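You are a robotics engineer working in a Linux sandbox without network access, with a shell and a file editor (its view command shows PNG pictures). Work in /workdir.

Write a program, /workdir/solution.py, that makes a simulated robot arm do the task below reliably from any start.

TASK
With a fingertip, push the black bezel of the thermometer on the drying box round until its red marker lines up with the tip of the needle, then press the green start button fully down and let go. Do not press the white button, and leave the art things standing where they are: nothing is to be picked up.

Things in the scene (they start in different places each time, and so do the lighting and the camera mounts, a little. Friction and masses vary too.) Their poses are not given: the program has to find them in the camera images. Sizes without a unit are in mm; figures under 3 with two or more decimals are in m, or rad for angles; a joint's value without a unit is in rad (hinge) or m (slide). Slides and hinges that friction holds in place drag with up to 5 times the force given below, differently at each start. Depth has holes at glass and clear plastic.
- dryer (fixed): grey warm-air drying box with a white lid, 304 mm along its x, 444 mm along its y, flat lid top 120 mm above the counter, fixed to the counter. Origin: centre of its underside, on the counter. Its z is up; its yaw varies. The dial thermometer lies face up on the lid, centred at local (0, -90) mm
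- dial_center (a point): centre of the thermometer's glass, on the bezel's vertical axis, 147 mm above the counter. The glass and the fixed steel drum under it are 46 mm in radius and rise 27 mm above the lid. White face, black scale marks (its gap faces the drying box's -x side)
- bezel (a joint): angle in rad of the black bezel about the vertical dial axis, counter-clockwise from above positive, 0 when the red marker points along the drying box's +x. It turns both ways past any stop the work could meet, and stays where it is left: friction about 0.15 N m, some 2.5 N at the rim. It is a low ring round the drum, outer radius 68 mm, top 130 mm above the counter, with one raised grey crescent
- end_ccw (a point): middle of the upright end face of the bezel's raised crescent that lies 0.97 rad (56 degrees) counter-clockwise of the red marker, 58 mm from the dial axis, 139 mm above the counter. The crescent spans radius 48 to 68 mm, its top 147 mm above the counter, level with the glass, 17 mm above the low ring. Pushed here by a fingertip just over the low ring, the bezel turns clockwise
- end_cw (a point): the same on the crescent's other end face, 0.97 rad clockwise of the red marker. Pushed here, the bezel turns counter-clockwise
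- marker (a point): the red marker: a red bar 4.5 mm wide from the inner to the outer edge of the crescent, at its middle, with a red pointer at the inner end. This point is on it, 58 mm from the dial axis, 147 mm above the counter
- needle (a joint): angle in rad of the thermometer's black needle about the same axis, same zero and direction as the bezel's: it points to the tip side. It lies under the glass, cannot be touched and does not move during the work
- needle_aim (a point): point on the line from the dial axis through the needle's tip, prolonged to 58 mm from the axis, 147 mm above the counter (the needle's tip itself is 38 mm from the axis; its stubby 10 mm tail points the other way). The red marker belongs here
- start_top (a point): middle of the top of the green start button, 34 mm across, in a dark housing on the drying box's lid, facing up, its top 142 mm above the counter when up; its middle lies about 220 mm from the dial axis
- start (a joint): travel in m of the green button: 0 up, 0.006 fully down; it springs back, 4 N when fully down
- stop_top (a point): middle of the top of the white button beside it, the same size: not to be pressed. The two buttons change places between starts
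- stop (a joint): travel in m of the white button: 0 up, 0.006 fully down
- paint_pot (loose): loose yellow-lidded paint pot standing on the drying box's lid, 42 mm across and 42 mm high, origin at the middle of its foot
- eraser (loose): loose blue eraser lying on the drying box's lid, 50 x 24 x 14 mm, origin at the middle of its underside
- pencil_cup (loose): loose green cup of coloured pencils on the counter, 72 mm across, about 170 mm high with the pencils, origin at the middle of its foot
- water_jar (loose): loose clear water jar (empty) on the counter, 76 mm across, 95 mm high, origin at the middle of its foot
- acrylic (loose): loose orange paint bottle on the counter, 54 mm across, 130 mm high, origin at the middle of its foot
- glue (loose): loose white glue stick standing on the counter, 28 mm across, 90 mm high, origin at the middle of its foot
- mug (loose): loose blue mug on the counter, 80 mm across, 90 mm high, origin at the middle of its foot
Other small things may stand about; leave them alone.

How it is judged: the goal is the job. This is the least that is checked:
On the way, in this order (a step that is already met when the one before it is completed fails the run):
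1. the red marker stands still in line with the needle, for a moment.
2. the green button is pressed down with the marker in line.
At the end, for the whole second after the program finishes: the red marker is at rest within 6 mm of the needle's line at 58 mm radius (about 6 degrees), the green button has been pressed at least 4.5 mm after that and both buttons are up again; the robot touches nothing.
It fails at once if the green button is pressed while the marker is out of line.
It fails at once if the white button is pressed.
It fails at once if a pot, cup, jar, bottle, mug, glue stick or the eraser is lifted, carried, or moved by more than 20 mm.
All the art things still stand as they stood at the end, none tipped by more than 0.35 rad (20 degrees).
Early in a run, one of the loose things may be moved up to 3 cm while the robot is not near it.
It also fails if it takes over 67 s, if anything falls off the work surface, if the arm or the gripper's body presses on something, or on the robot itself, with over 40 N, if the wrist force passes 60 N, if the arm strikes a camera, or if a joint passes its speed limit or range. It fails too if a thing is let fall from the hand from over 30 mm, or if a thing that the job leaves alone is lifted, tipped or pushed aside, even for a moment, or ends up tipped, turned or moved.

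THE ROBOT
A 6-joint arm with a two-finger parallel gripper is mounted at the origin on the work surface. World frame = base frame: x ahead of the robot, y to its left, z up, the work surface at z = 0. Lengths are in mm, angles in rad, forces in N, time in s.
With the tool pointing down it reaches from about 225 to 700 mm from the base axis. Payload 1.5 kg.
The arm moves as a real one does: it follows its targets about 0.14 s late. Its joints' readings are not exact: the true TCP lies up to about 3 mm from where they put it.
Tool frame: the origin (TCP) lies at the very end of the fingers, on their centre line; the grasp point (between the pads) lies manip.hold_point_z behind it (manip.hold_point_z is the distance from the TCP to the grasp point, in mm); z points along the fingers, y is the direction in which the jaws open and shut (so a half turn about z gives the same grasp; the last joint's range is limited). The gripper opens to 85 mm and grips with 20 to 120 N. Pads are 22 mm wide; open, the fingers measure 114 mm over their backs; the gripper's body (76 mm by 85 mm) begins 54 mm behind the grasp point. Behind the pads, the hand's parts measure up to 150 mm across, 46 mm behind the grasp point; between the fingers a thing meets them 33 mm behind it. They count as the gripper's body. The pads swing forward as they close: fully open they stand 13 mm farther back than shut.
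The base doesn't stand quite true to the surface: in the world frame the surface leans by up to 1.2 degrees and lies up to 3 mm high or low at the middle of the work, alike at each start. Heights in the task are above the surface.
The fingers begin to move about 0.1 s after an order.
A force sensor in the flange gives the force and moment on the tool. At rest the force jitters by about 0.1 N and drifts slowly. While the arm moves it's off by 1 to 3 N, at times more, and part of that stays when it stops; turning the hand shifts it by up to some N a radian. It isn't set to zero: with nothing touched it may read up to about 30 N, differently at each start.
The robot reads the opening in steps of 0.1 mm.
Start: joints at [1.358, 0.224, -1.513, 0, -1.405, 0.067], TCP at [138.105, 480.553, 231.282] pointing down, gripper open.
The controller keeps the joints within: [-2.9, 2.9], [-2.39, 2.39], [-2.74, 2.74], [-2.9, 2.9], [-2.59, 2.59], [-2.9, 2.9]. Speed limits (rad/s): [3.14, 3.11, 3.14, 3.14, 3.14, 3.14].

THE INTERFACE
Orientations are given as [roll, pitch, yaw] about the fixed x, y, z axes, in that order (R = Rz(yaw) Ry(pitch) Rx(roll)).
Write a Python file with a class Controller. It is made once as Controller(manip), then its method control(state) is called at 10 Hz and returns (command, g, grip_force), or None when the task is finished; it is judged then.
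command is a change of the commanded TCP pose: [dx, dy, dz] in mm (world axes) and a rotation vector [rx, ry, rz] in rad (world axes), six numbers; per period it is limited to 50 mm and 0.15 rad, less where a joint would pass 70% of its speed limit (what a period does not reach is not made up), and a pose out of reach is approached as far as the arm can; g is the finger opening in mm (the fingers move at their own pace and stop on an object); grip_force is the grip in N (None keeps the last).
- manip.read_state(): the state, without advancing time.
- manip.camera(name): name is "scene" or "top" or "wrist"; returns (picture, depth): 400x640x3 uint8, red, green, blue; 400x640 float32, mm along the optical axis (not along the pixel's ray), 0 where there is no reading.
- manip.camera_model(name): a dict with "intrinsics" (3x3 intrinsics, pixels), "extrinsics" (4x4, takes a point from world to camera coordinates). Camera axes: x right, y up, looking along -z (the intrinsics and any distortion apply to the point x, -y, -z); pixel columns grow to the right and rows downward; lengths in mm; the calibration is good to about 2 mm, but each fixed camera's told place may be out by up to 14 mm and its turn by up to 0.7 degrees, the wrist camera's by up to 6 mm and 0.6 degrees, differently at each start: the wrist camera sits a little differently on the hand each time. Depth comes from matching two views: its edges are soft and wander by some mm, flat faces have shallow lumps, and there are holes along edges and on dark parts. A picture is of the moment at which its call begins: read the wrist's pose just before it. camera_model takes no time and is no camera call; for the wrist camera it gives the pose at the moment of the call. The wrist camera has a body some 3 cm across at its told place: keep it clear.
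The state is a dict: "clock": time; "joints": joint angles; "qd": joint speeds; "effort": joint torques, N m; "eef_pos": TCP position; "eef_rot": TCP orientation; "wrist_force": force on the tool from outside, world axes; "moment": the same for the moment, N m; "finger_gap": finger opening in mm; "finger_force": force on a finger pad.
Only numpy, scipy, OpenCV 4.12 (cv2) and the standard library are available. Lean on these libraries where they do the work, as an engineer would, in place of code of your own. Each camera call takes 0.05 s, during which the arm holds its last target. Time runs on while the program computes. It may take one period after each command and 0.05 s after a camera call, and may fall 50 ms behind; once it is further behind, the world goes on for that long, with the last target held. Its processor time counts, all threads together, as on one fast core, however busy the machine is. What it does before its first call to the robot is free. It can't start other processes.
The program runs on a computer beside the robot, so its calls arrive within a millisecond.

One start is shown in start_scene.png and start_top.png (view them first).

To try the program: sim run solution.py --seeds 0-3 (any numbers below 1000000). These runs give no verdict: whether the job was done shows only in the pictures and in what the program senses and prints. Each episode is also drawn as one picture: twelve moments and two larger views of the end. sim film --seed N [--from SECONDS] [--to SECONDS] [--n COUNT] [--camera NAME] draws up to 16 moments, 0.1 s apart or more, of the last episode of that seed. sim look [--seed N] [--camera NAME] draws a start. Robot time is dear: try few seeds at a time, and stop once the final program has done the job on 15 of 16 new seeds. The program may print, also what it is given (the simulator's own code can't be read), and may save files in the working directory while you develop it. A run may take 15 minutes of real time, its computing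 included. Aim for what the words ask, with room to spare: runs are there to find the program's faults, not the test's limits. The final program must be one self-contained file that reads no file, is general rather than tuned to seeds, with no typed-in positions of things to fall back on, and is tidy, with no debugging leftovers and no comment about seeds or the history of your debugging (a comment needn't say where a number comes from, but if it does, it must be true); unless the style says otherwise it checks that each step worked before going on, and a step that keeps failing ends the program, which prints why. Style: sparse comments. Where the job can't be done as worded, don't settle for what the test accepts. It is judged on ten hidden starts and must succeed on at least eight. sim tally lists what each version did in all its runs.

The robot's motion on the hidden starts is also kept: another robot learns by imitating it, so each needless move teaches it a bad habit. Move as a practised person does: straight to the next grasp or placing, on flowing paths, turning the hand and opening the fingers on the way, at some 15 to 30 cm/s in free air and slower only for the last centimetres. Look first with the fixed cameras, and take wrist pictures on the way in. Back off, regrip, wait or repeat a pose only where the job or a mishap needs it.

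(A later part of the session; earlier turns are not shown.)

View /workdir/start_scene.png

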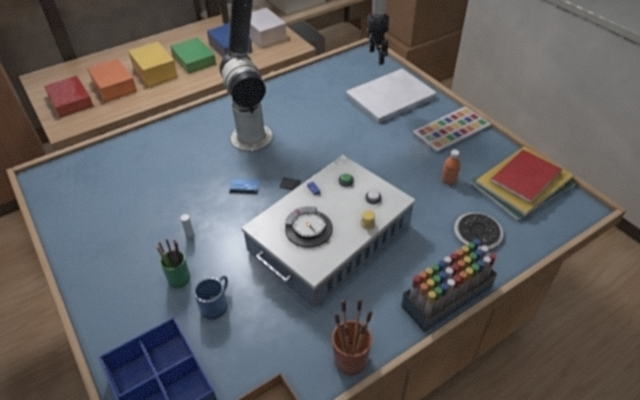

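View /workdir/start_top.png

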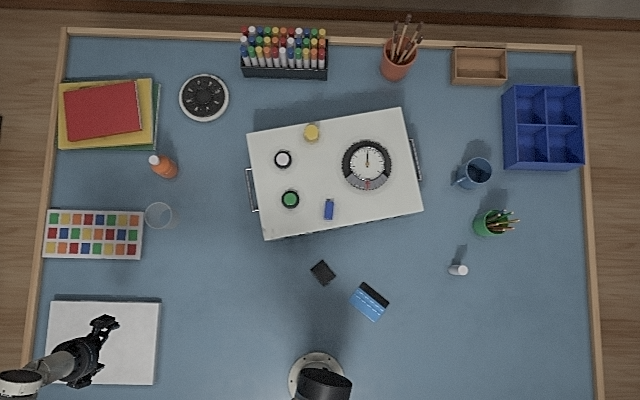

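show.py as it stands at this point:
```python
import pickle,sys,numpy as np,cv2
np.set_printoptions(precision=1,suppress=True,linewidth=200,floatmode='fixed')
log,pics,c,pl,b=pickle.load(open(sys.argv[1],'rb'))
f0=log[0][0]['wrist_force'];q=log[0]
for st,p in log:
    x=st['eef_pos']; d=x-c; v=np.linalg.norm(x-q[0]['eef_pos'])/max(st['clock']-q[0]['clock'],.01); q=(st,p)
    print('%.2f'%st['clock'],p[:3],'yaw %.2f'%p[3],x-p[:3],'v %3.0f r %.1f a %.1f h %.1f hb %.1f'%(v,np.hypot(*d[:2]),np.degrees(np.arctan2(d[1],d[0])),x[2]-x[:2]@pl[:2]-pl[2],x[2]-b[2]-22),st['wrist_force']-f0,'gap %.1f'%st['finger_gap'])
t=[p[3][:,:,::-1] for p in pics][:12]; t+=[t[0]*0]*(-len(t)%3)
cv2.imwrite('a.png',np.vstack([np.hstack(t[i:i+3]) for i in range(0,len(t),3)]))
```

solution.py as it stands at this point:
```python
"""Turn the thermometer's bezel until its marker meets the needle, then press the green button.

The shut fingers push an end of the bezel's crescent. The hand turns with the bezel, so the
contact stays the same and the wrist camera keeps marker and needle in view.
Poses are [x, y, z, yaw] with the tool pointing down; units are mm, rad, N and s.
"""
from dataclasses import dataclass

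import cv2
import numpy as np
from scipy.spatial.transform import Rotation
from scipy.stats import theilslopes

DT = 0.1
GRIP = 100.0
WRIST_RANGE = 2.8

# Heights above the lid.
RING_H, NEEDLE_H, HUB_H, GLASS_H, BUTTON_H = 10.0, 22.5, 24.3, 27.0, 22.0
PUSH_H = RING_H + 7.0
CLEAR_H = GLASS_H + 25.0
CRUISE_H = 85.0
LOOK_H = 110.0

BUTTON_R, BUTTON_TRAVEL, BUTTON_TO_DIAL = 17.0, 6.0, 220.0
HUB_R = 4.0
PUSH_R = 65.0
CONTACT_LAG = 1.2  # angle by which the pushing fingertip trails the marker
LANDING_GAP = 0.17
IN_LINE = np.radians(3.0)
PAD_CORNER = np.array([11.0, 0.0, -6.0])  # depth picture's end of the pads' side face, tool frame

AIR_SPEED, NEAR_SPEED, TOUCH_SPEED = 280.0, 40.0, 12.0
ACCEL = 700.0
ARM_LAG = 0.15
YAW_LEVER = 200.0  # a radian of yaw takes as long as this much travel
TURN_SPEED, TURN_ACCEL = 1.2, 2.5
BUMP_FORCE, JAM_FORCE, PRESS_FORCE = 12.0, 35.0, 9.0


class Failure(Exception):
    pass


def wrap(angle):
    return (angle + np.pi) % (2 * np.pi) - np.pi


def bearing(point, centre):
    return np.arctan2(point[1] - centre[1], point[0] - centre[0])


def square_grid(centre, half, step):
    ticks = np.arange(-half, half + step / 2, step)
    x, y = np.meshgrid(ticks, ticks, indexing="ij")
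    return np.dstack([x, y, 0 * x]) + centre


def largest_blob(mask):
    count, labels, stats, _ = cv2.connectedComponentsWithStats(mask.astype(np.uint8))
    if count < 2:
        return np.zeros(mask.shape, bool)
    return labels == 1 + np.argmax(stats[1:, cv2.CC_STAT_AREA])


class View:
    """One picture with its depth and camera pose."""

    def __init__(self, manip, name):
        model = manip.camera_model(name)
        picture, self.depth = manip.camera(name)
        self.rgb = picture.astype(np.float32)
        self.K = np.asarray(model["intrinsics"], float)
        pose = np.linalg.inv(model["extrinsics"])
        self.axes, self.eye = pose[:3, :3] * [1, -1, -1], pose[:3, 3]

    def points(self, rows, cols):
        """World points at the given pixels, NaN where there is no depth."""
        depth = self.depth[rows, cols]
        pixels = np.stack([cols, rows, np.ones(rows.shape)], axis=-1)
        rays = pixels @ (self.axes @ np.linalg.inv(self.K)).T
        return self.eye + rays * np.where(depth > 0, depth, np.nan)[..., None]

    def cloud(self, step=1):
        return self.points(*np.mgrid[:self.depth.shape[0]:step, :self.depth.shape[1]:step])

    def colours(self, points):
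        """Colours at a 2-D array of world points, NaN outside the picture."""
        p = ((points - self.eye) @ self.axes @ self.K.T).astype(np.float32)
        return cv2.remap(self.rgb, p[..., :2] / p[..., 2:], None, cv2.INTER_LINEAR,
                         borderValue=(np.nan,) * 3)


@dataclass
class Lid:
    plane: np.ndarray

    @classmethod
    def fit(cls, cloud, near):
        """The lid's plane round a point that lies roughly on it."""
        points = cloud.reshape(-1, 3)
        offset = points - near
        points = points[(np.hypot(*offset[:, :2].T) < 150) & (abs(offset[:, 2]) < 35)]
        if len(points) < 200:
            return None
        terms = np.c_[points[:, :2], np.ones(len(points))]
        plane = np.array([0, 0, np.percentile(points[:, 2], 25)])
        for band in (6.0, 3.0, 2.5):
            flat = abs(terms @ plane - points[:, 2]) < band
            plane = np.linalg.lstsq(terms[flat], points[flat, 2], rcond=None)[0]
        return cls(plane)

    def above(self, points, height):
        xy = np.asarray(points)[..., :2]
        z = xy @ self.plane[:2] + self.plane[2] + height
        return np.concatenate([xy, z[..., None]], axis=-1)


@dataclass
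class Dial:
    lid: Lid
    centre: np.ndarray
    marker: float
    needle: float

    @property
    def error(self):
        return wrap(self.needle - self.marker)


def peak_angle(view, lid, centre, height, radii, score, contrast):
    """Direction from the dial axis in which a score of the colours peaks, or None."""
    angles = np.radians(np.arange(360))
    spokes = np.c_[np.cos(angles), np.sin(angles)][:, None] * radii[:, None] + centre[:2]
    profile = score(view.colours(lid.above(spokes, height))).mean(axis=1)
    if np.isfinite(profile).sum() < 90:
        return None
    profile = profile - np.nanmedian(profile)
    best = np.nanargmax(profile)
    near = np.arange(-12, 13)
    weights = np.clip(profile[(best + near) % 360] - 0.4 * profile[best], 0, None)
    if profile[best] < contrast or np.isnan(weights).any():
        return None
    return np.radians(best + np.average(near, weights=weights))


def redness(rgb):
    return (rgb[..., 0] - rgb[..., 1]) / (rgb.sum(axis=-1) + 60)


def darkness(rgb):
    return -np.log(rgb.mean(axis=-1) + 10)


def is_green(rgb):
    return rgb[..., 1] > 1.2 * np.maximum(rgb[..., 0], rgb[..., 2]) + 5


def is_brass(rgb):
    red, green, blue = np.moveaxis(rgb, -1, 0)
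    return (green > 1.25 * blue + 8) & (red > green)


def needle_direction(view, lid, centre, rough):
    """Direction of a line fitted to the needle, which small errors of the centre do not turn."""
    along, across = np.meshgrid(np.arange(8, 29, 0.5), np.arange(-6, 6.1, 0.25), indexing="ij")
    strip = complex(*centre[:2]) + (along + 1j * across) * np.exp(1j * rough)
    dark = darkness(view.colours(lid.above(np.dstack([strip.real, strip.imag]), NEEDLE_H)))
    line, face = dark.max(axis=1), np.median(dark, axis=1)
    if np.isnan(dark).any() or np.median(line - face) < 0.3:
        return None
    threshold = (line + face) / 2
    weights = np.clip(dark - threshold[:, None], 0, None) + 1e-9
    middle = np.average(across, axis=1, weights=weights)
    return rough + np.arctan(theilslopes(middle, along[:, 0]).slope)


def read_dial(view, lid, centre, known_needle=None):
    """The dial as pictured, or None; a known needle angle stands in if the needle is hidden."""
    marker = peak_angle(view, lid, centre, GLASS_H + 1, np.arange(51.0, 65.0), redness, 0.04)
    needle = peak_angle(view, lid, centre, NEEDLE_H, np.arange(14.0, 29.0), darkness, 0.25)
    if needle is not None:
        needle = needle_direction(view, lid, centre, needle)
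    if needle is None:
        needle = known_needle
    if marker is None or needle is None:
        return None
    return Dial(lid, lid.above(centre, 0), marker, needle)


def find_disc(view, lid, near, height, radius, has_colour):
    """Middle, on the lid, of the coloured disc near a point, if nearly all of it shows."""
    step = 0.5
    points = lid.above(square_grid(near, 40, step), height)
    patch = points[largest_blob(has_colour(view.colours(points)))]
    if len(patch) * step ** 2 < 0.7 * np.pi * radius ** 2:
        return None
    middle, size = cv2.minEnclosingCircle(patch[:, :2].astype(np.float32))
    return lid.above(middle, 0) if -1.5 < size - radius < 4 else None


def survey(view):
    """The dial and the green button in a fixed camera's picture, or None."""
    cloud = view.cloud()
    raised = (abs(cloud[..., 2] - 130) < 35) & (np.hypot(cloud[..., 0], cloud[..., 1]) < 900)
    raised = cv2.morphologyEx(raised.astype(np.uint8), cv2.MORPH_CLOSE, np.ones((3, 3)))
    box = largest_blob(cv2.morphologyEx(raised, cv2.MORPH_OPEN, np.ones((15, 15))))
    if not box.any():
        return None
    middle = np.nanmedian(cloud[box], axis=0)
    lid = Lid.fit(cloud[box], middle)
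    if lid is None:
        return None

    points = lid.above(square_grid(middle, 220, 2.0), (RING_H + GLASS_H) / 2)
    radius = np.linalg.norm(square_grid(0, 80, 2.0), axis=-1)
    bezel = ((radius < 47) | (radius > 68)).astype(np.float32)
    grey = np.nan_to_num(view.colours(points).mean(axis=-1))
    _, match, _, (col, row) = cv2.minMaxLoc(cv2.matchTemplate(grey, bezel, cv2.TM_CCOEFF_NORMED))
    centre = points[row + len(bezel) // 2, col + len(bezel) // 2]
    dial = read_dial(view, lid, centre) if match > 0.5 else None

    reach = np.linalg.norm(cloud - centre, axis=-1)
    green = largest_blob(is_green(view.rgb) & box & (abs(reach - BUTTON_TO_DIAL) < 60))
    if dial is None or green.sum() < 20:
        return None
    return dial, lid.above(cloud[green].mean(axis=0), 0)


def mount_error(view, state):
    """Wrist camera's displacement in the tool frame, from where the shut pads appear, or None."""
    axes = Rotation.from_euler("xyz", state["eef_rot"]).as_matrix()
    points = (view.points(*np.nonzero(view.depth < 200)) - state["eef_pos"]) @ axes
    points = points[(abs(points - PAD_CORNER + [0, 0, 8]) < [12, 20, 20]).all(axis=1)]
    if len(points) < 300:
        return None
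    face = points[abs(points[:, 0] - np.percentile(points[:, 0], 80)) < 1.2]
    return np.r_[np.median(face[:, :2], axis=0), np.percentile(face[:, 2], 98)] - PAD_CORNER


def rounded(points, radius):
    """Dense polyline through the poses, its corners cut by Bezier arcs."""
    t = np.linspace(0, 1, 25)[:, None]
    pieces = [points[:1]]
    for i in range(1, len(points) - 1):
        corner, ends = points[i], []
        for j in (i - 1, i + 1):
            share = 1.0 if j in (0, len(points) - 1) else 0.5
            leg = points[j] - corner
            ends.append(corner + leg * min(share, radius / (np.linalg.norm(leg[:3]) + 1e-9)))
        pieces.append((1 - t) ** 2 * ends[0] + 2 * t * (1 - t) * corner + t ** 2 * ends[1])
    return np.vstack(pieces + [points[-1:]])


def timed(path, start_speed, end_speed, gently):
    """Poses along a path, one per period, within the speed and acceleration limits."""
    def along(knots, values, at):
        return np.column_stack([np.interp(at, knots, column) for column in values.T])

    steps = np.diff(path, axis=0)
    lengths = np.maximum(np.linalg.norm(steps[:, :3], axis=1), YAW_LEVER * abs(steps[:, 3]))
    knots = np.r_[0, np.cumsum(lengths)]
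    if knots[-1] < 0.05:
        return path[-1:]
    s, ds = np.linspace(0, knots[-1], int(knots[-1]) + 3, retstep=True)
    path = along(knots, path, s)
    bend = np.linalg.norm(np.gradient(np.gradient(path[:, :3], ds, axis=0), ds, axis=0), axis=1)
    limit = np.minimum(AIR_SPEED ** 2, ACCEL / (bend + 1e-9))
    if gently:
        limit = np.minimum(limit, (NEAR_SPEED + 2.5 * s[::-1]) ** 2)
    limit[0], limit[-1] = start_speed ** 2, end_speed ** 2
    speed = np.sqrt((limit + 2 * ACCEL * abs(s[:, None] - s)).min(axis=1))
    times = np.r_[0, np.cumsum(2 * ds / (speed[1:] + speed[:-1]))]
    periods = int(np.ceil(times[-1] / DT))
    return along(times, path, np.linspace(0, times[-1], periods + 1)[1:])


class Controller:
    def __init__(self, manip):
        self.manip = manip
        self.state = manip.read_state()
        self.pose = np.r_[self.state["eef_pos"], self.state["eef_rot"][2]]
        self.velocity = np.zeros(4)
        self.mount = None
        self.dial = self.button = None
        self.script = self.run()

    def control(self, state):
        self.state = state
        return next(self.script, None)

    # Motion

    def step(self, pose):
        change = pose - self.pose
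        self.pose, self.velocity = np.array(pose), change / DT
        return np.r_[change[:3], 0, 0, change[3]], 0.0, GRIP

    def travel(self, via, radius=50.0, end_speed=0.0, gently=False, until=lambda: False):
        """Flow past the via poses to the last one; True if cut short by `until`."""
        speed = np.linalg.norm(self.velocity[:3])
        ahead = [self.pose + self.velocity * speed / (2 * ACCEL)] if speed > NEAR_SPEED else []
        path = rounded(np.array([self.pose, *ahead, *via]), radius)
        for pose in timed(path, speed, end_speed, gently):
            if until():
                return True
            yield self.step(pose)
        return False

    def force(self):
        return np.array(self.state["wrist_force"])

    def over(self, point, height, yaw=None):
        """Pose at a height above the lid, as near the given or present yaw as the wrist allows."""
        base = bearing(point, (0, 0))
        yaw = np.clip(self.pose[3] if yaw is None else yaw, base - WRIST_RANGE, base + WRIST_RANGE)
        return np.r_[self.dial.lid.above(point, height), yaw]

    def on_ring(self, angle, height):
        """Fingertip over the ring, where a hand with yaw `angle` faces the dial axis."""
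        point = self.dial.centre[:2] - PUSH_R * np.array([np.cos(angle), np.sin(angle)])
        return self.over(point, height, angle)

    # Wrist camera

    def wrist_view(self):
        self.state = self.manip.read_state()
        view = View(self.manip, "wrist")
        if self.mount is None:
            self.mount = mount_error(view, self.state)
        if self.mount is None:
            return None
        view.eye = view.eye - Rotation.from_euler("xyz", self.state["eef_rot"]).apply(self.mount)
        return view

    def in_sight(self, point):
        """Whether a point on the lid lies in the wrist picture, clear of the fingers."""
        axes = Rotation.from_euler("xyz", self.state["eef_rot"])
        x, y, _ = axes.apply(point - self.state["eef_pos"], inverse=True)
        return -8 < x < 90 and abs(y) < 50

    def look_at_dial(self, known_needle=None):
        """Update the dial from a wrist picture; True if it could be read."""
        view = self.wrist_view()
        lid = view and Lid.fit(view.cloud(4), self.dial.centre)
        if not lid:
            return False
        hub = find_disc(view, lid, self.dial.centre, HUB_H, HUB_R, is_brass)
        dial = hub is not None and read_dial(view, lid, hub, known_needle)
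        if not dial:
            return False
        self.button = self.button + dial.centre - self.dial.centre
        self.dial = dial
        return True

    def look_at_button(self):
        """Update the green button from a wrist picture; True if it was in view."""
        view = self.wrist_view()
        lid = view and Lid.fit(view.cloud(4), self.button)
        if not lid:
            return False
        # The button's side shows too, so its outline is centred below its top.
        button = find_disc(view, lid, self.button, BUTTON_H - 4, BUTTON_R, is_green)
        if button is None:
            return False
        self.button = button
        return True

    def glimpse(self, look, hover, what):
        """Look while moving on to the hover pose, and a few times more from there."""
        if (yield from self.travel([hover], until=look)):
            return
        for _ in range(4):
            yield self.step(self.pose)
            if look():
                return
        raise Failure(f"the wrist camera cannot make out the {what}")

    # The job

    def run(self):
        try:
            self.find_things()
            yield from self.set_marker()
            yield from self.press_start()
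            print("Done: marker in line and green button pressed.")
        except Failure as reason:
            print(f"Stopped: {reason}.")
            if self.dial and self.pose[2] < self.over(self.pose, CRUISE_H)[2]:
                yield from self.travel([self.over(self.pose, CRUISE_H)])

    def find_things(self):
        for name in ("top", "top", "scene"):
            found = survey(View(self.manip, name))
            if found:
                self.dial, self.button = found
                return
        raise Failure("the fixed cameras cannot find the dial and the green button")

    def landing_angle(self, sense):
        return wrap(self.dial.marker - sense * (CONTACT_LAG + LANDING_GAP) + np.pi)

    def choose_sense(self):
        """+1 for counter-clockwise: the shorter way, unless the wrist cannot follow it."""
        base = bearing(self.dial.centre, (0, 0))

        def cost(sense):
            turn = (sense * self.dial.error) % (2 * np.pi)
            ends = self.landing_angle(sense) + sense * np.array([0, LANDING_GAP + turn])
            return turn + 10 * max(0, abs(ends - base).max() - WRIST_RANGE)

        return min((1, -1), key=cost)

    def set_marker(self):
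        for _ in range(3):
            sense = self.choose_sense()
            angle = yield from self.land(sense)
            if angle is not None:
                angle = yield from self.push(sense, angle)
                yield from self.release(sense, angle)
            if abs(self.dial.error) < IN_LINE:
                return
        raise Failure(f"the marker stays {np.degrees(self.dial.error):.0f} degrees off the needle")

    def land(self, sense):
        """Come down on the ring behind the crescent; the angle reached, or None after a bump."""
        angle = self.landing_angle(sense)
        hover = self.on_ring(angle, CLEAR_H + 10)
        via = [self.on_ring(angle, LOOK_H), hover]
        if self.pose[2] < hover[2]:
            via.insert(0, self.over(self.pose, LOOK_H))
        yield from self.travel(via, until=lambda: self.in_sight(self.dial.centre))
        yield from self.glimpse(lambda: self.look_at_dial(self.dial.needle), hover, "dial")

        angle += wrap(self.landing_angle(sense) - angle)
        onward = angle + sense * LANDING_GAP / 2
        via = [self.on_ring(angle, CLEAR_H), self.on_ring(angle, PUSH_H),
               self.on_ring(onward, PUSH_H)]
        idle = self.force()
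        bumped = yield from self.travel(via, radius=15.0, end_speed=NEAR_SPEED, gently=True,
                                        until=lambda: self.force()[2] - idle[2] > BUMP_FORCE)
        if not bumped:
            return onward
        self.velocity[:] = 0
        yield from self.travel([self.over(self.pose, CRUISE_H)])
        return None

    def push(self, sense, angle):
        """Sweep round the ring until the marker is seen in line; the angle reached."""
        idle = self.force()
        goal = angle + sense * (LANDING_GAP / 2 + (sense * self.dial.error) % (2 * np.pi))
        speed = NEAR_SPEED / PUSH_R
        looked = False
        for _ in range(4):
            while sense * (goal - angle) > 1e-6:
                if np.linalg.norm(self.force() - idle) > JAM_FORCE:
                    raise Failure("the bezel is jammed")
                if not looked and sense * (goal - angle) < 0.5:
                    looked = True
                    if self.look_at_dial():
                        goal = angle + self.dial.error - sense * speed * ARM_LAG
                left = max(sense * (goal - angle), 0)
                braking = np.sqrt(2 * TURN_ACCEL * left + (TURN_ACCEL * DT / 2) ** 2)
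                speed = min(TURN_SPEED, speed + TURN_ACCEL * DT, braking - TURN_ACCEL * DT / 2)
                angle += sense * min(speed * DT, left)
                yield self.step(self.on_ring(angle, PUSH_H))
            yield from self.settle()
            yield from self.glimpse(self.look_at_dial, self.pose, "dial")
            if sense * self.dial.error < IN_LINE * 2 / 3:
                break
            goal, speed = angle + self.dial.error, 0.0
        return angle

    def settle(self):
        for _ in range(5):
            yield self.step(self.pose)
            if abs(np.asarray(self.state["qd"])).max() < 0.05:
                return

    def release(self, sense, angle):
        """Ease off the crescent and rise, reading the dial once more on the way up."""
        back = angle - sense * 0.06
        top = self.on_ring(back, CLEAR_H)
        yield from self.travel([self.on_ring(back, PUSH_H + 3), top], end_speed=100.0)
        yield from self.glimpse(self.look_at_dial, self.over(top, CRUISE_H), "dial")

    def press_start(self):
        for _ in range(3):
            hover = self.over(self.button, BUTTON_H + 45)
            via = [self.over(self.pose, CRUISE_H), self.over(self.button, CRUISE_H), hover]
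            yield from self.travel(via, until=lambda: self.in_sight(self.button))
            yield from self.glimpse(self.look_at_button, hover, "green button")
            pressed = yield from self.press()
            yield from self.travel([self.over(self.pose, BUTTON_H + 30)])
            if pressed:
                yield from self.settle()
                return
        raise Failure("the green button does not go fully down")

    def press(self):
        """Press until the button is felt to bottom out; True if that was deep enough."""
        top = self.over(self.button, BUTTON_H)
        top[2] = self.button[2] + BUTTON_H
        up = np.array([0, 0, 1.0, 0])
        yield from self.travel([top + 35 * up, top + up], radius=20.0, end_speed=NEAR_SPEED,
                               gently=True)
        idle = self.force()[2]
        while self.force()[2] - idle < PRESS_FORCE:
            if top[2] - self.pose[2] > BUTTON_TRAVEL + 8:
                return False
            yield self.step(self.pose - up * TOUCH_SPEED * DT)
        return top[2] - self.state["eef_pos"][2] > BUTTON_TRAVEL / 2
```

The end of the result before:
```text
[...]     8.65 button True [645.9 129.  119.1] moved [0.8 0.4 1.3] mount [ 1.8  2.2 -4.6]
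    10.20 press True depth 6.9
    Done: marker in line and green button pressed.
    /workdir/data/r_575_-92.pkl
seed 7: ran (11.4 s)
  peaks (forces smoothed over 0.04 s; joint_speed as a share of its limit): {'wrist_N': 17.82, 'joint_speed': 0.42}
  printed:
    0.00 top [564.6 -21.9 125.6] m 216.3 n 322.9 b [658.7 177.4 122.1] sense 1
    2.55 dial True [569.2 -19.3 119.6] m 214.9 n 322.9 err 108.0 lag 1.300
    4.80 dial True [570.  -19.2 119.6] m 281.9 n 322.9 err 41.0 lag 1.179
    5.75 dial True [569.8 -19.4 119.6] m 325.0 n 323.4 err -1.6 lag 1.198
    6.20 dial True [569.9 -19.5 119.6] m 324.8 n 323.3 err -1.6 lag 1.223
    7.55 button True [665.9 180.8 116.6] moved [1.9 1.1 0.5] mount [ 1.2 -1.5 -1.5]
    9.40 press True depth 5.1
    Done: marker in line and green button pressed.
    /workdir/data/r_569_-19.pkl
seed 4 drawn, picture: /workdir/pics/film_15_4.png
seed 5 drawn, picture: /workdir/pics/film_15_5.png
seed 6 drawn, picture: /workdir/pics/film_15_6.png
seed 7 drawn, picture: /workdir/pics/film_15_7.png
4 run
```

```bash
cd /workdir; python3 show.py data/r_569_-19.pkl | sed -n '22,200p';  python3 show.py data/r_575_-92.pkl | sed -n '24,75p'
```

View /workdir/a.png

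```text
2.15 [472.7  74.8 234.6] yaw -0.50 [-24.4  28.7   1.4] v 276 r 173.0 a 134.7 h 118.3 hb 97.4 [-1.0 -5.0 -2.7] gap 0.0
2.25 [487.5  56.8 234.7] yaw -0.58 [-21.9  25.7   1.7] v 272 r 145.9 a 135.6 h 118.3 hb 97.7 [-4.5 -4.9  0.1] gap 0.0
2.35 [498.5  43.5 232.0] yaw -0.64 [-17.4  20.2   4.2] v 244 r 121.7 a 136.8 h 117.8 hb 97.6 [-2.7 -4.5 -0.1] gap 0.0
2.45 [506.5  33.8 225.7] yaw -0.68 [-13.4  14.9   8.4] v 194 r 102.7 a 138.4 h 115.5 hb 95.5 [-1.2 -4.7  1.1] gap 0.0
2.55 [512.4  26.6 215.1] yaw -0.71 [-11.8  10.7  13.6] v 146 r 89.6 a 140.6 h 109.9 hb 90.1 [-3.7 -5.5  0.8] gap 0.0
2.70 [517.3  21.9 203.6] yaw -0.74 [-7.3  5.7 12.5] v 123 r 76.3 a 141.8 h 97.2 hb 77.5 [-2.0 -5.0  1.5] gap 0.0
2.80 [520.1  22.2 189.6] yaw -0.75 [-4.5  2.0 18.1] v 107 r 69.8 a 141.2 h 88.7 hb 69.1 [-3.5 -5.6  0.1] gap 0.0
2.90 [521.5  24.6 174.0] yaw -0.76 [ 0.3 -1.1 23.2] v 122 r 64.5 a 138.2 h 78.3 hb 58.6 [-3.7 -5.6  0.0] gap 0.0
3.00 [522.1  25.4 161.3] yaw -0.76 [ 1.3 -1.7 20.5] v 154 r 63.5 a 137.1 h 62.9 hb 43.3 [-3.0 -6.6  0.3] gap 0.0
3.10 [522.1  25.5 151.2] yaw -0.76 [ 1.3 -1.8 16.4] v 143 r 63.5 a 137.1 h 48.7 hb 29.0 [-2.7 -6.0 -1.5] gap 0.0
3.20 [521.7  25.0 143.2] yaw -0.75 [ 1.3 -1.4 12.8] v 116 r 63.8 a 137.4 h 37.0 hb 17.4 [-2.7 -6.3  0.1] gap 0.0
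3.30 [520.4  23.6 138.3] yaw -0.72 [ 1.8 -0.0  8.8] v  89 r 64.2 a 137.8 h 28.1 hb 8.5 [-3.0 -6.1  0.2] gap 0.0
3.40 [519.3  22.3 137.0] yaw -0.70 [1.7 1.1 4.1] v  61 r 65.1 a 138.7 h 22.2 hb 2.5 [-3.6 -5.6  0.7] gap 0.0
3.50 [518.5  21.3 136.7] yaw -0.68 [1.3 2.0 1.4] v  32 r 65.9 a 139.5 h 19.2 hb -0.4 [-3.0 -5.3  0.4] gap 0.0
3.60 [515.1  16.8 136.8] yaw -0.59 [ 3.3  6.3 -0.7] v  24 r 66.9 a 140.3 h 17.2 hb -2.5 [-3.0 -4.1  0.1] gap 0.0
3.70 [511.4  10.6 137.0] yaw -0.48 [ 3.9 10.2 -3.1] v  45 r 67.8 a 143.5 h 14.8 hb -4.8 [-1.7 -5.3 -0.8] gap 0.0
3.80 [508.3   3.4 137.1] yaw -0.36 [ 3.8 12.4 -3.5] v  59 r 67.7 a 148.5 h 14.4 hb -5.0 [-2.0  1.1 -1.0] gap -0.0
3.90 [506.0  -4.0 137.2] yaw -0.24 [ 2.6 13.8 -3.4] v  70 r 67.9 a 154.5 h 14.4 hb -4.8 [-4.0  0.0 -0.2] gap -0.0
4.00 [504.6 -11.7 137.3] yaw -0.12 [ 1.1 14.3 -3.5] v  77 r 67.9 a 161.0 h 14.3 hb -4.8 [-2.5  0.7 -1.1] gap -0.0
4.10 [504.2 -19.5 137.4] yaw 0.00 [-0.5 14.4 -3.5] v  79 r 67.8 a 167.7 h 14.2 hb -4.7 [-5.6  0.3 -0.9] gap -0.0
4.20 [504.7 -27.3 137.5] yaw 0.12 [-2.0 14.4 -3.6] v  79 r 67.6 a 174.3 h 14.0 hb -4.7 [-8.3 -1.1  1.2] gap -0.0
4.30 [506.1 -34.9 137.6] yaw 0.24 [-3.7 14.2 -3.7] v  79 r 67.5 a -179.0 h 13.9 hb -4.7 [-8.0 -0.0  2.1] gap -0.0
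4.40 [508.4 -42.4 137.7] yaw 0.36 [-6.1 14.0 -3.6] v  76 r 68.1 a -172.5 h 13.9 hb -4.5 [-0.7  0.5 -0.1] gap -0.0
4.50 [511.6 -49.5 137.7] yaw 0.48 [-7.6 13.7 -3.3] v  76 r 67.8 a -166.2 h 14.1 hb -4.2 [-6.2  0.6 -3.7] gap -0.0
4.60 [515.6 -56.1 137.7] yaw 0.60 [-9.0 12.8 -3.5] v  80 r 67.6 a -159.4 h 13.7 hb -4.4 [-9.1 -1.5  0.1] gap -0.0
4.70 [520.4 -62.3 137.7] yaw 0.72 [-10.2  11.9  -3.5] v  79 r 67.2 a -152.6 h 13.7 hb -4.3 [-8.8 -3.8  1.2] gap -0.0
4.80 [525.9 -67.8 137.7] yaw 0.84 [-11.1  10.9  -3.4] v  80 r 66.6 a -145.8 h 13.6 hb -4.3 [-9.8 -2.9  1.5] gap -0.0
4.95 [532.9 -72.5 138.1] yaw 0.96 [-11.2   8.2  -3.7] v  67 r 65.7 a -137.1 h 13.5 hb -4.3 [-8.5 -4.8  0.9] gap -0.0
5.05 [539.5 -76.6 138.1] yaw 1.08 [-12.7   8.3  -3.5] v  65 r 65.0 a -131.4 h 13.7 hb -4.0 [-8.8 -4.4 -1.5] gap -0.0
5.15 [546.0 -79.6 138.1] yaw 1.19 [-12.4   7.2  -3.4] v  79 r 64.1 a -124.5 h 13.7 hb -3.9 [-7.3 -6.9 -1.5] gap -0.0
5.25 [551.2 -81.4 138.0] yaw 1.28 [-10.9   5.3  -3.4] v  76 r 63.9 a -117.6 h 13.7 hb -3.9 [-6.1 -6.7 -0.3] gap -0.0
5.35 [554.9 -82.4 138.0] yaw 1.34 [-8.9  3.8 -3.4] v  63 r 63.7 a -112.0 h 13.7 hb -4.0 [-6.5 -7.6 -1.9] gap -0.0
5.45 [557.1 -82.9 138.0] yaw 1.37 [-6.7  2.8 -3.4] v  47 r 63.6 a -107.8 h 13.7 hb -4.0 [-5.7 -5.7 -1.1] gap -0.0
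5.55 [557.5 -83.0 138.0] yaw 1.38 [-4.3  2.1 -3.4] v  30 r 63.6 a -105.1 h 13.6 hb -4.0 [-6.2 -6.0 -1.1] gap -0.0
5.65 [557.5 -83.0 138.0] yaw 1.38 [-3.0  1.8 -3.4] v  12 r 63.5 a -104.0 h 13.6 hb -4.0 [-5.7 -6.7 -1.3] gap -0.0
5.75 [557.5 -83.0 138.0] yaw 1.38 [-2.8  1.7 -3.4] v   3 r 63.6 a -103.8 h 13.7 hb -4.0 [-5.5 -6.4 -0.9] gap -0.0
5.90 [556.5 -82.8 139.3] yaw 1.36 [-1.8  1.6 -4.6] v   0 r 63.6 a -103.8 h 13.7 hb -4.0 [-5.2 -6.2 -1.2] gap -0.0
6.00 [554.6 -82.5 147.2] yaw 1.33 [ -0.3   1.5 -12.5] v   4 r 63.5 a -104.2 h 13.7 hb -3.9 [-1.9 -2.2 -0.5] gap -0.0
6.10 [553.6 -82.4 161.1] yaw 1.32 [ -0.7   1.5 -22.0] v  46 r 63.7 a -105.5 h 18.0 hb 0.4 [-0.7 -0.6 -0.6] gap 0.0
6.20 [553.5 -82.3 173.1] yaw 1.32 [ -0.4   1.5 -19.8] v 142 r 63.6 a -105.3 h 32.2 hb 14.6 [0.0 1.0 0.1] gap 0.0
6.35 [553.4 -82.3 186.4] yaw 1.32 [  1.0   1.2 -13.9] v 129 r 63.5 a -104.1 h 51.5 hb 33.9 [ 0.1 -0.3  0.4] gap 0.0
6.45 [553.5 -82.2 195.7] yaw 1.32 [  0.0   0.6 -13.2] v 100 r 64.2 a -104.8 h 61.4 hb 43.8 [0.4 0.4 0.1] gap 0.0
6.55 [555.4 -77.7 200.6] yaw 1.32 [-1.4 -4.0 -7.9] v 103 r 64.2 a -104.3 h 71.7 hb 54.1 [-0.3  0.3  0.2] gap 0.0
6.65 [560.3 -66.1 203.7] yaw 1.32 [ -5.0 -14.3  -4.2] v  72 r 62.6 a -103.4 h 78.6 hb 61.0 [ 0.6 -0.8  0.4] gap 0.0
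6.75 [567.8 -48.4 205.0] yaw 1.32 [ -8.3 -23.0   1.2] v 119 r 52.9 a -101.3 h 85.4 hb 67.5 [-1.5 -2.3  0.3] gap 0.0
6.85 [577.6 -25.2 204.6] yaw 1.32 [-10.9 -29.5   4.3] v 184 r 35.4 a -95.2 h 88.6 hb 70.3 [ 0.1 -2.1  0.6] gap 0.0
6.95 [587.8  -0.8 204.1] yaw 1.32 [-12.3 -32.4   4.5] v 233 r 14.8 a -67.7 h 88.7 hb 69.9 [-1.3 -0.1  0.2] gap 0.0
7.05 [598.1  23.6 203.5] yaw 1.32 [-12.7 -33.1   4.6] v 257 r 18.5 a 32.7 h 88.8 hb 69.4 [-2.3  0.6  1.2] gap 0.0
7.15 [608.4  48.0 202.9] yaw 1.32 [-12.7 -33.1   4.7] v 265 r 43.0 a 53.1 h 88.9 hb 69.0 [-1.2 -1.0  1.0] gap 0.0
7.25 [618.7  72.4 202.3] yaw 1.32 [-12.7 -33.1   4.8] v 265 r 69.1 a 58.4 h 89.0 hb 68.5 [-0.5 -0.9  0.5] gap 0.0
7.35 [629.0  96.8 201.7] yaw 1.32 [-12.7 -33.1   5.0] v 265 r 95.4 a 60.8 h 89.2 hb 68.0 [ 1.5  1.3 -0.4] gap 0.0
7.45 [639.3 121.2 201.1] yaw 1.32 [-12.6 -33.0   5.1] v 265 r 121.8 a 62.2 h 89.3 hb 67.6 [-0.5 -0.6 -0.7] gap 0.0
7.55 [649.3 144.8 200.2] yaw 1.32 [-12.3 -32.3   5.5] v 265 r 148.2 a 63.1 h 89.5 hb 67.2 [-0.7 -0.6  0.4] gap 0.0
7.70 [657.3 163.9 199.5] yaw 1.32 [ -8.1 -21.4   4.4] v 216 r 180.4 a 63.9 h 88.3 hb 65.3 [ 0.3  0.4 -0.1] gap 0.0
7.80 [663.0 177.3 198.3] yaw 1.32 [ -7.6 -19.4   5.4] v 166 r 196.9 a 64.3 h 88.5 hb 65.1 [0.2 0.5 0.7] gap 0.0
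7.90 [666.0 183.9 194.1] yaw 1.32 [ -4.2 -11.8   8.5] v 157 r 212.6 a 64.4 h 87.6 hb 63.9 [0.1 0.7 0.1] gap 0.0
8.00 [666.7 184.7 186.9] yaw 1.32 [-1.2 -3.5 11.4] v 106 r 222.3 a 64.5 h 83.7 hb 59.7 [0.1 0.1 1.5] gap 0.0
8.10 [666.2 182.2 175.2] yaw 1.32 [-0.6  1.4 16.6] v  69 r 224.5 a 64.8 h 77.3 hb 53.3 [-1.0  0.7  0.8] gap 0.0
8.20 [665.9 181.1 164.5] yaw 1.32 [ 1.3  2.9 18.5] v  90 r 225.7 a 64.4 h 68.4 hb 44.4 [ 0.2  0.2 -0.3] gap 0.0
8.30 [665.9 180.8 156.0] yaw 1.32 [-0.2  2.8 14.6] v 125 r 224.6 a 64.7 h 56.0 hb 32.0 [-0.2 -0.2 -0.3] gap 0.0
8.40 [665.9 180.8 149.2] yaw 1.32 [-0.6  2.6 11.7] v  97 r 224.3 a 64.8 h 46.3 hb 22.3 [-0.7  0.3 -0.4] gap 0.0
8.50 [665.9 180.8 143.8] yaw 1.32 [-0.6  2.6  9.2] v  79 r 224.3 a 64.8 h 38.4 hb 14.4 [-0.3  0.2  0.1] gap 0.0
8.60 [665.9 180.8 139.6] yaw 1.32 [-0.4  2.1  7.2] v  63 r 223.9 a 64.7 h 32.1 hb 8.2 [-0.1  0.2  0.9] gap 0.0
8.70 [665.9 180.8 138.4] yaw 1.32 [-0.3  1.3  3.7] v  48 r 223.2 a 64.6 h 27.4 hb 3.5 [ 0.2 -0.2 -0.4] gap 0.0
8.80 [665.9 180.8 137.2] yaw 1.32 [-0.1  0.8  2.5] v  25 r 222.9 a 64.5 h 25.0 hb 1.1 [-0.6  0.6  0.9] gap 0.0
8.90 [665.9 180.8 136.0] yaw 1.32 [-0.1  0.8  2.6] v  10 r 222.8 a 64.5 h 24.0 hb 0.0 [-1.4  0.8  1.5] gap 0.0
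9.00 [665.9 180.8 134.8] yaw 1.32 [-0.1  0.8  2.6] v  12 r 222.8 a 64.5 h 22.8 hb -1.2 [-1.6  1.2  2.2] gap 0.0
9.10 [665.9 180.8 133.6] yaw 1.32 [-0.1  0.8  2.5] v  13 r 222.8 a 64.5 h 21.5 hb -2.5 [-1.7  0.7  2.1] gap 0.0
9.20 [665.9 180.8 132.4] yaw 1.32 [-0.1  0.7  2.5] v  13 r 222.8 a 64.5 h 20.2 hb -3.7 [-2.4  1.9  3.3] gap 0.0
9.30 [665.9 180.8 131.2] yaw 1.32 [-0.1  0.7  2.5] v  12 r 222.8 a 64.5 h 19.0 hb -4.9 [-3.8  2.1  6.9] gap 0.0
9.40 [665.9 180.8 130.0] yaw 1.32 [-0.0  0.7  3.5] v   1 r 222.8 a 64.5 h 18.9 hb -5.1 [-5.9  1.7 13.2] gap 0.0
9.50 [665.9 180.8 133.8] yaw 1.32 [-0.0  0.7 -0.4] v   1 r 222.8 a 64.5 h 18.8 hb -5.2 [-6.8  1.4 16.8] gap 0.0
9.60 [665.9 180.8 143.0] yaw 1.32 [-0.0  0.7 -9.6] v   0 r 222.8 a 64.5 h 18.8 hb -5.2 [-6.7  1.6 16.9] gap 0.0
9.70 [665.9 180.8 155.8] yaw 1.32 [ -0.2   0.7 -20.0] v  23 r 222.7 a 64.5 h 21.1 hb -2.9 [1.1 2.7 2.4] gap 0.0
9.80 [665.9 180.8 163.9] yaw 1.32 [ -1.4  -0.3 -20.0] v  84 r 221.3 a 64.7 h 29.3 hb 5.4 [-0.6  0.1 -0.9] gap 0.0
9.90 [665.9 180.8 166.7] yaw 1.32 [ -0.4  -0.3 -11.6] v 112 r 221.7 a 64.5 h 40.4 hb 16.5 [ 0.6 -0.6 -0.0] gap 0.0
10.00 [665.9 180.8 166.7] yaw 1.32 [ 0.3 -0.1 -3.9] v  77 r 222.2 a 64.3 h 48.1 hb 24.1 [0.2 0.7 0.3] gap 0.0
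10.10 [665.9 180.8 166.7] yaw 1.32 [ 0.2 -0.1 -1.4] v  25 r 222.1 a 64.4 h 50.6 hb 26.6 [-0.3  0.2 -0.1] gap 0.0
2.35 [459.8   7.3 233.2] yaw 1.51 [-22.2  30.6   1.4] v 274 r 189.3 a 136.6 h 113.3 hb 93.4 [-2.0  1.5  0.3] gap 0.0
2.45 [475.1 -15.3 233.3] yaw 1.52 [-21.4  30.8   1.6] v 276 r 162.2 a 138.4 h 113.5 hb 93.7 [-2.4  0.6  0.3] gap 0.0
2.55 [490.5 -37.8 233.4] yaw 1.53 [-21.4  30.9   1.8] v 272 r 136.0 a 141.2 h 113.7 hb 94.0 [-1.6 -0.1  1.6] gap 0.0
2.65 [505.8 -60.4 233.5] yaw 1.54 [-21.4  30.9   2.0] v 273 r 110.2 a 145.3 h 113.9 hb 94.4 [-2.0 -0.3  1.9] gap 0.0
2.75 [521.2 -83.0 233.6] yaw 1.55 [-21.4  31.0   2.2] v 273 r 85.3 a 151.9 h 114.1 hb 94.7 [-2.1 -0.1 -1.0] gap 0.0
2.85 [ 536.4 -105.4  233.8] yaw 1.56 [-21.2  30.8   2.4] v 273 r 62.3 a 163.5 h 114.4 hb 95.0 [-2.5  0.6 -0.0] gap 0.0
2.95 [ 548.9 -123.7  233.7] yaw 1.57 [-18.6  27.1   2.8] v 268 r 44.9 a -174.4 h 114.5 hb 95.3 [-3.0 -0.0 -1.5] gap 0.0
3.10 [ 558.6 -138.0  233.6] yaw 1.58 [-12.0  16.9   1.9] v 196 r 40.5 a -134.6 h 113.4 hb 94.4 [-1.6  1.7  0.2] gap 0.0
3.20 [ 565.0 -147.3  231.9] yaw 1.58 [-10.7  14.5   3.8] v 141 r 45.5 a -117.0 h 113.6 hb 94.6 [-1.2  1.8  1.5] gap 0.0
3.30 [ 568.8 -152.5  225.7] yaw 1.58 [-7.0  9.4  8.7] v 128 r 52.6 a -104.6 h 112.2 hb 93.3 [-1.9 -0.1  0.5] gap 0.0
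3.40 [ 570.6 -154.5  213.7] yaw 1.58 [-4.9  4.9 15.2] v  94 r 58.1 a -99.2 h 106.6 hb 87.7 [-2.0  0.8  1.4] gap 0.0
3.50 [ 572.4 -156.0  195.8] yaw 1.58 [-3.1  3.0 23.4] v 108 r 61.1 a -95.4 h 97.0 hb 78.1 [-1.3  0.5  0.6] gap 0.0
3.60 [ 573.8 -157.2  179.2] yaw 1.58 [-0.3  2.0 25.9] v 149 r 63.0 a -91.4 h 82.9 hb 64.0 [-1.7  0.1  0.9] gap 0.0
3.70 [ 574.3 -157.7  166.0] yaw 1.58 [-0.0  1.3 22.1] v 172 r 64.1 a -90.6 h 65.7 hb 46.9 [-2.8  0.6 -0.3] gap 0.0
3.80 [ 574.4 -157.8  155.4] yaw 1.58 [ 0.6  0.7 18.0] v 147 r 64.8 a -90.0 h 51.1 hb 32.2 [-1.8  0.9  0.4] gap 0.0
3.90 [ 573.8 -157.7  147.1] yaw 1.57 [ 1.1  0.4 14.0] v 123 r 65.1 a -90.1 h 38.8 hb 19.9 [-1.8  1.1 -0.0] gap 0.0
4.00 [ 571.9 -157.7  141.8] yaw 1.54 [2.2 0.3 9.6] v  97 r 65.1 a -90.7 h 29.2 hb 10.3 [-2.0  0.7  0.3] gap 0.0
4.10 [ 570.2 -157.6  140.4] yaw 1.51 [2.3 0.3 4.5] v  67 r 65.1 a -92.2 h 22.6 hb 3.8 [-1.7 -0.1  0.3] gap 0.0
4.20 [ 568.9 -157.6  140.2] yaw 1.49 [1.7 0.4 0.5] v  47 r 65.1 a -93.9 h 18.4 hb -0.5 [-0.7  0.7  0.1] gap 0.0
4.30 [ 563.3 -156.9  140.2] yaw 1.41 [ 5.2 -0.2 -2.5] v  36 r 65.2 a -95.8 h 15.5 hb -3.4 [-1.2  1.0  0.7] gap 0.0
4.40 [ 556.2 -155.3  140.3] yaw 1.29 [ 7.9 -1.2 -3.6] v  45 r 65.2 a -99.6 h 14.3 hb -4.5 [ 0.2  1.5 -0.3] gap 0.0
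4.50 [ 548.9 -152.7  140.3] yaw 1.17 [11.7 -3.5 -3.1] v  36 r 65.6 a -102.7 h 14.8 hb -3.9 [ 8.9 -7.7 -6.0] gap -0.0
4.60 [ 541.9 -149.3  140.3] yaw 1.05 [11.3 -5.2 -3.2] v  75 r 66.0 a -109.3 h 14.7 hb -4.0 [10.1 -3.9 -5.1] gap -0.0
4.70 [ 535.3 -145.0  140.3] yaw 0.93 [11.1 -7.9 -2.9] v  70 r 67.1 a -115.3 h 15.0 hb -3.7 [12.9 -1.7 -4.3] gap -0.0
4.80 [ 529.3 -140.0  140.3] yaw 0.81 [10.2 -9.9 -2.4] v  74 r 67.7 a -121.6 h 15.5 hb -3.3 [12.9 -4.9 -1.4] gap -0.0
4.90 [ 524.0 -134.4  140.2] yaw 0.69 [  9.1 -11.4  -2.1] v  77 r 68.0 a -128.0 h 15.7 hb -3.0 [11.8 -5.7 -4.6] gap -0.0
5.00 [ 519.4 -128.1  140.2] yaw 0.57 [  7.9 -12.5  -2.1] v  78 r 68.0 a -134.6 h 15.6 hb -3.1 [11.6 -8.4 -3.1] gap -0.0
5.10 [ 515.5 -121.3  140.1] yaw 0.45 [  6.5 -13.7  -2.1] v  76 r 68.1 a -141.1 h 15.6 hb -3.1 [ 11.6 -11.7  -3.9] gap -0.0
5.20 [ 512.5 -114.1  140.0] yaw 0.33 [  5.0 -14.7  -2.1] v  77 r 68.1 a -147.5 h 15.6 hb -3.2 [  8.2 -12.3  -3.6] gap -0.0
5.30 [ 510.4 -106.6  139.9] yaw 0.21 [  3.3 -15.5  -2.1] v  77 r 68.1 a -154.0 h 15.5 hb -3.3 [  7.6 -13.1  -3.8] gap -0.0
5.40 [509.2 -98.9 139.7] yaw 0.09 [  1.5 -16.1  -2.1] v  77 r 68.1 a -160.5 h 15.4 hb -3.5 [  6.4 -15.7  -2.0] gap -0.0
5.50 [509.0 -91.1 139.6] yaw -0.03 [ -0.3 -16.5  -2.1] v  77 r 68.1 a -167.0 h 15.3 hb -3.6 [  3.8 -15.9   0.8] gap -0.0
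5.60 [509.6 -83.3 139.5] yaw -0.15 [ -2.3 -16.5  -2.1] v  78 r 68.1 a -173.6 h 15.2 hb -3.8 [ -0.2 -16.4   1.7] gap -0.0
5.70 [511.2 -75.7 139.3] yaw -0.27 [ -4.1 -16.4  -2.2] v  78 r 67.9 a 179.8 h 15.0 hb -4.1 [ -6.1 -14.6   4.5] gap -0.0
5.80 [513.7 -68.3 139.1] yaw -0.39 [ -5.8 -15.9  -2.3] v  79 r 67.6 a 173.2 h 14.9 hb -4.3 [-13.7 -13.3   7.3] gap -0.0
5.90 [517.1 -61.3 139.0] yaw -0.51 [ -7.9 -15.1  -2.2] v  79 r 67.7 a 166.5 h 15.0 hb -4.3 [-10.5 -12.5   5.2] gap -0.0
6.05 [522.2 -54.4 138.5] yaw -0.63 [-10.5 -13.0  -1.7] v  62 r 67.9 a 158.6 h 15.0 hb -4.3 [ -9.9 -13.6   4.5] gap -0.0
6.15 [527.2 -48.4 138.4] yaw -0.75 [-12.5 -13.1  -1.9] v  66 r 67.7 a 153.0 h 14.8 hb -4.6 [-14.7  -9.2   8.2] gap -0.0
6.25 [532.3 -43.4 138.3] yaw -0.85 [-13.3 -11.2  -1.9] v  80 r 67.5 a 146.2 h 14.8 hb -4.8 [-16.7  -5.7  12.3] gap -0.0
6.35 [536.6 -40.0 138.2] yaw -0.94 [-12.4  -8.3  -1.9] v  82 r 67.2 a 139.2 h 14.8 hb -4.9 [-17.1  -3.2  11.0] gap -0.0
6.45 [539.7 -37.9 138.2] yaw -1.00 [-10.8  -5.7  -2.0] v  67 r 67.0 a 133.4 h 14.8 hb -5.0 [-16.7  -2.9  10.1] gap -0.0
6.55 [541.6 -36.7 138.1] yaw -1.03 [-8.9 -3.7 -2.0] v  50 r 66.9 a 129.2 h 14.8 hb -5.0 [-16.1  -2.3  10.6] gap -0.0
6.65 [542.0 -36.5 138.1] yaw -1.04 [-6.7 -2.0 -2.0] v  32 r 66.8 a 126.5 h 14.8 hb -5.0 [-16.1  -1.3   9.5] gap -0.0
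6.75 [542.0 -36.5 138.1] yaw -1.04 [-5.6 -1.3 -2.0] v  13 r 66.8 a 125.3 h 14.8 hb -5.1 [-14.8  -0.5   9.9] gap -0.0
6.85 [542.0 -36.5 138.1] yaw -1.04 [-5.3 -1.1 -2.0] v   3 r 66.8 a 125.0 h 14.8 hb -5.1 [-15.0  -0.7   9.8] gap -0.0
7.00 [541.2 -36.9 139.4] yaw -1.02 [-4.5 -0.6 -3.3] v   0 r 66.8 a 125.0 h 14.8 hb -5.0 [-14.7  -1.1   9.5] gap -0.0
7.10 [539.6 -37.8 147.3] yaw -1.00 [ -3.2   0.2 -11.2] v   2 r 66.9 a 125.2 h 14.9 hb -5.0 [-10.6  -4.0   7.5] gap -0.0
7.20 [538.8 -38.2 161.2] yaw -0.98 [ -2.4   0.4 -22.3] v  28 r 66.7 a 125.3 h 17.7 hb -2.2 [  0.1 -11.1  -1.7] gap -0.0
7.30 [538.7 -38.3 173.2] yaw -0.98 [ -1.6   0.5 -21.8] v 125 r 66.4 a 124.9 h 30.1 hb 10.3 [  0.1 -10.2   1.5] gap 0.0
7.45 [538.6 -38.3 186.4] yaw -0.98 [  0.5   0.2 -14.8] v 135 r 64.9 a 123.6 h 50.4 hb 30.5 [  0.1 -10.6   0.3] gap 0.0
7.55 [538.7 -38.2 195.6] yaw -0.98 [ -0.2   0.0 -13.7] v 103 r 65.3 a 124.1 h 60.7 hb 40.8 [ -0.3 -11.3  -0.8] gap 0.0
7.65 [541.0 -34.6 200.6] yaw -0.98 [-1.9 -3.8 -8.3] v 104 r 64.8 a 123.6 h 71.1 hb 51.2 [  0.3 -10.6  -0.2] gap 0.0
```

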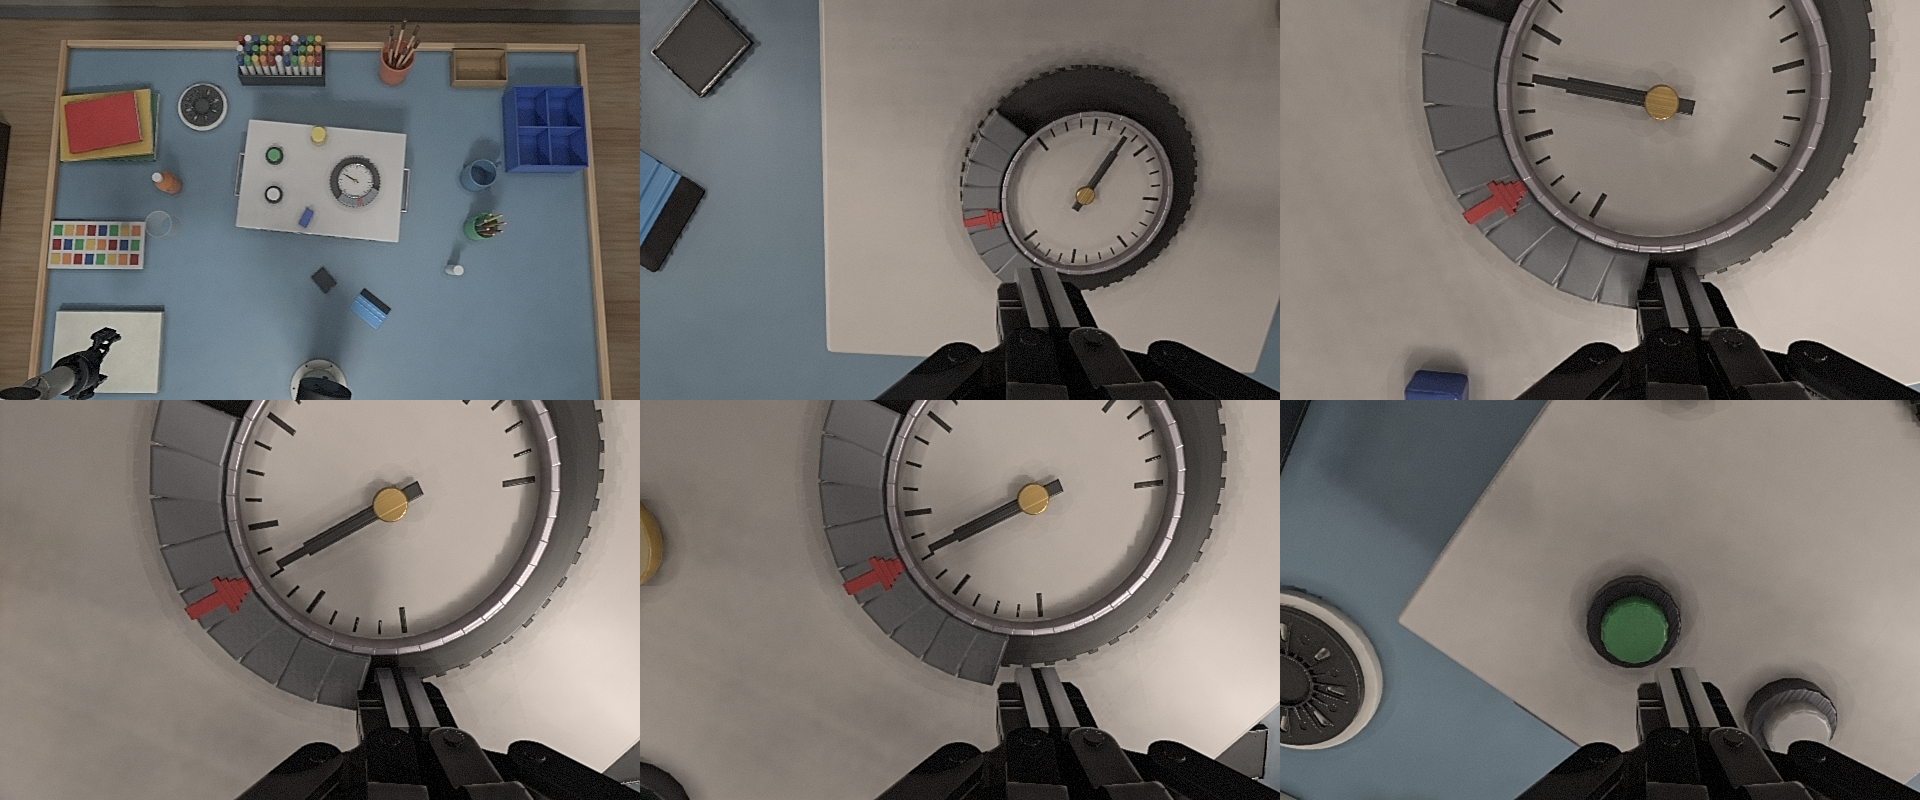

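```bash
cd /workdir; cat > p3.py <<'E'
s=open('solution.py').read()
def rep(a,b):
    global s
    assert s.count(a)==1,a
    s=s.replace(a,b)
rep("RING_H + 7.0","RING_H + 8.0")
rep("PUSH_R = 65.0","PUSH_R = 64.0")
rep("CONTACT_LAG = 1.2 ","CONTACT_LAG = 1.18 ")
rep("ARM_LAG = 0.15","ARM_LAG = 0.16")
rep("IN_LINE = np.radians(3.0)","IN_LINE = np.radians(3.5)")
rep("12.0, 35.0, 9.0","12.0, 40.0, 9.0")
rep('''            via = [self.over(self.pose, CRUISE_H), self.over(self.button, CRUISE_H), hover]
''','''            climb = self.over(0.8 * self.pose + 0.2 * hover, CRUISE_H)
            via = [climb, self.over(self.button, CRUISE_H), hover]
''')
rep('''        return top[2] - self.state["eef_pos"][2] > BUTTON_TRAVEL / 2
''','''        depth = top[2] - self.state["eef_pos"][2]
        print(f"The green button stopped {depth:.1f} mm down.")
        return abs(depth - BUTTON_TRAVEL) < BUTTON_TRAVEL / 2
''')
rep("True if that was deep enough","True if that came at its full travel")
rep('''            if abs(self.dial.error) < IN_LINE:
                return
        raise Failure(f"the marker stays {np.degrees(self.dial.error):.0f} degrees off the needle")''','''            print(f"The marker is {np.degrees(self.dial.error):.1f} degrees from the needle.")
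            if abs(self.dial.error) < IN_LINE:
                return
        raise Failure("the marker does not come into line with the needle")''')
rep('''print("Done: marker in line and green button pressed.")''','''print("Done.")''')
open('solution.py','w').write(s)
E
python3 p3.py; cat solution.py tail.py > dev.py
sed 's/^ARM_LAG = .*/ARM_LAG = 0.04/' dev.py > over.py; sed 's/^ARM_LAG = .*/ARM_LAG = 0.26/' dev.py > under.py
sim run over.py --seeds 8-8; sim run under.py --seeds 9-9
```

```text
seed 8: ran (16.95 s)
  peaks (forces smoothed over 0.04 s; joint_speed as a share of its limit): {'wrist_N': 17.1, 'joint_speed': 0.44}
  printed:
    0.00 top [590.5 -15.3 130. ] m 179.2 n 60.1 b [602.1 204.6 127.4] sense -1
    2.75 dial True [591.   -8.7 120.3] m 178.9 n 60.2 err -118.6 lag -0.497
    5.40 dial True [589.9  -8.  119.9] m 99.8 n 59.8 err -40.0 lag -1.158
    6.45 dial True [589.6  -7.6 120.1] m 50.1 n 60.0 err 9.9 lag -1.167
    6.90 dial True [589.5  -7.7 120.2] m 50.2 n 60.0 err 9.8 lag -1.172
    The marker is 9.8 degrees from the needle.
    6.95 dial True [589.4  -7.8 120.2] m 50.2 n 60.3 err 10.1 lag -1.161
    10.50 dial True [590.5  -6.6 120.1] m 50.2 n 60.0 err 9.7 lag 1.331
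    10.95 dial True [590.3  -6.4 120.1] m 50.0 n 59.8 err 9.8 lag 1.173
    11.60 dial True [590.7  -6.7 120. ] m 59.1 n 60.0 err 0.9 lag 1.182
    12.05 dial True [590.4  -6.4 120. ] m 58.9 n 60.0 err 1.1 lag 1.158
    The marker is 1.1 degrees from the needle.
    13.10 button True [600.4 215.8 117.7] moved [-1.7  2.3  0.3] mount [-0.3 -1.9 -1.6]
    The green button stopped 6.2 mm down.
    14.95 press True depth 6.2
    Done.
    /workdir/data/r_590_-6.pkl
seed 8 drawn, picture: /workdir/pics/film_16_8.png
1 run
seed 9: ran (12.85 s)
  peaks (forces smoothed over 0.04 s; joint_speed as a share of its limit): {'wrist_N': 13.54, 'joint_speed': 0.41}
  printed:
    0.00 top [ 591.8 -109.5  119.8] m 143.2 n 332.8 b [523.4 112.1 117.4] sense -1
    3.05 dial True [ 578.8 -113.   121.5] m 144.7 n 333.2 err -171.5 lag -0.771
    6.20 dial True [ 577.8 -112.9  122.1] m 10.6 n 332.9 err -37.7 lag -1.185
    6.95 dial True [ 577.5 -112.6  122.1] m 342.7 n 333.6 err -9.1 lag -1.173
    7.70 dial True [ 577.5 -112.3  122.1] m 333.0 n 333.3 err 0.3 lag -1.159
    8.15 dial True [ 577.  -112.2  122.1] m 333.1 n 333.3 err 0.2 lag -1.183
    The marker is 0.2 degrees from the needle.
    9.20 button True [507.3 107.3 119.1] moved [-1.3 -2.1 -0.5] mount [ 1.1  2.8 -1.1]
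    The green button stopped 6.0 mm down.
    10.85 press True depth 6.0
    Done.
    /workdir/data/r_576_-112.pkl
seed 9 drawn, picture: /workdir/pics/film_17_9.png
1 run
```

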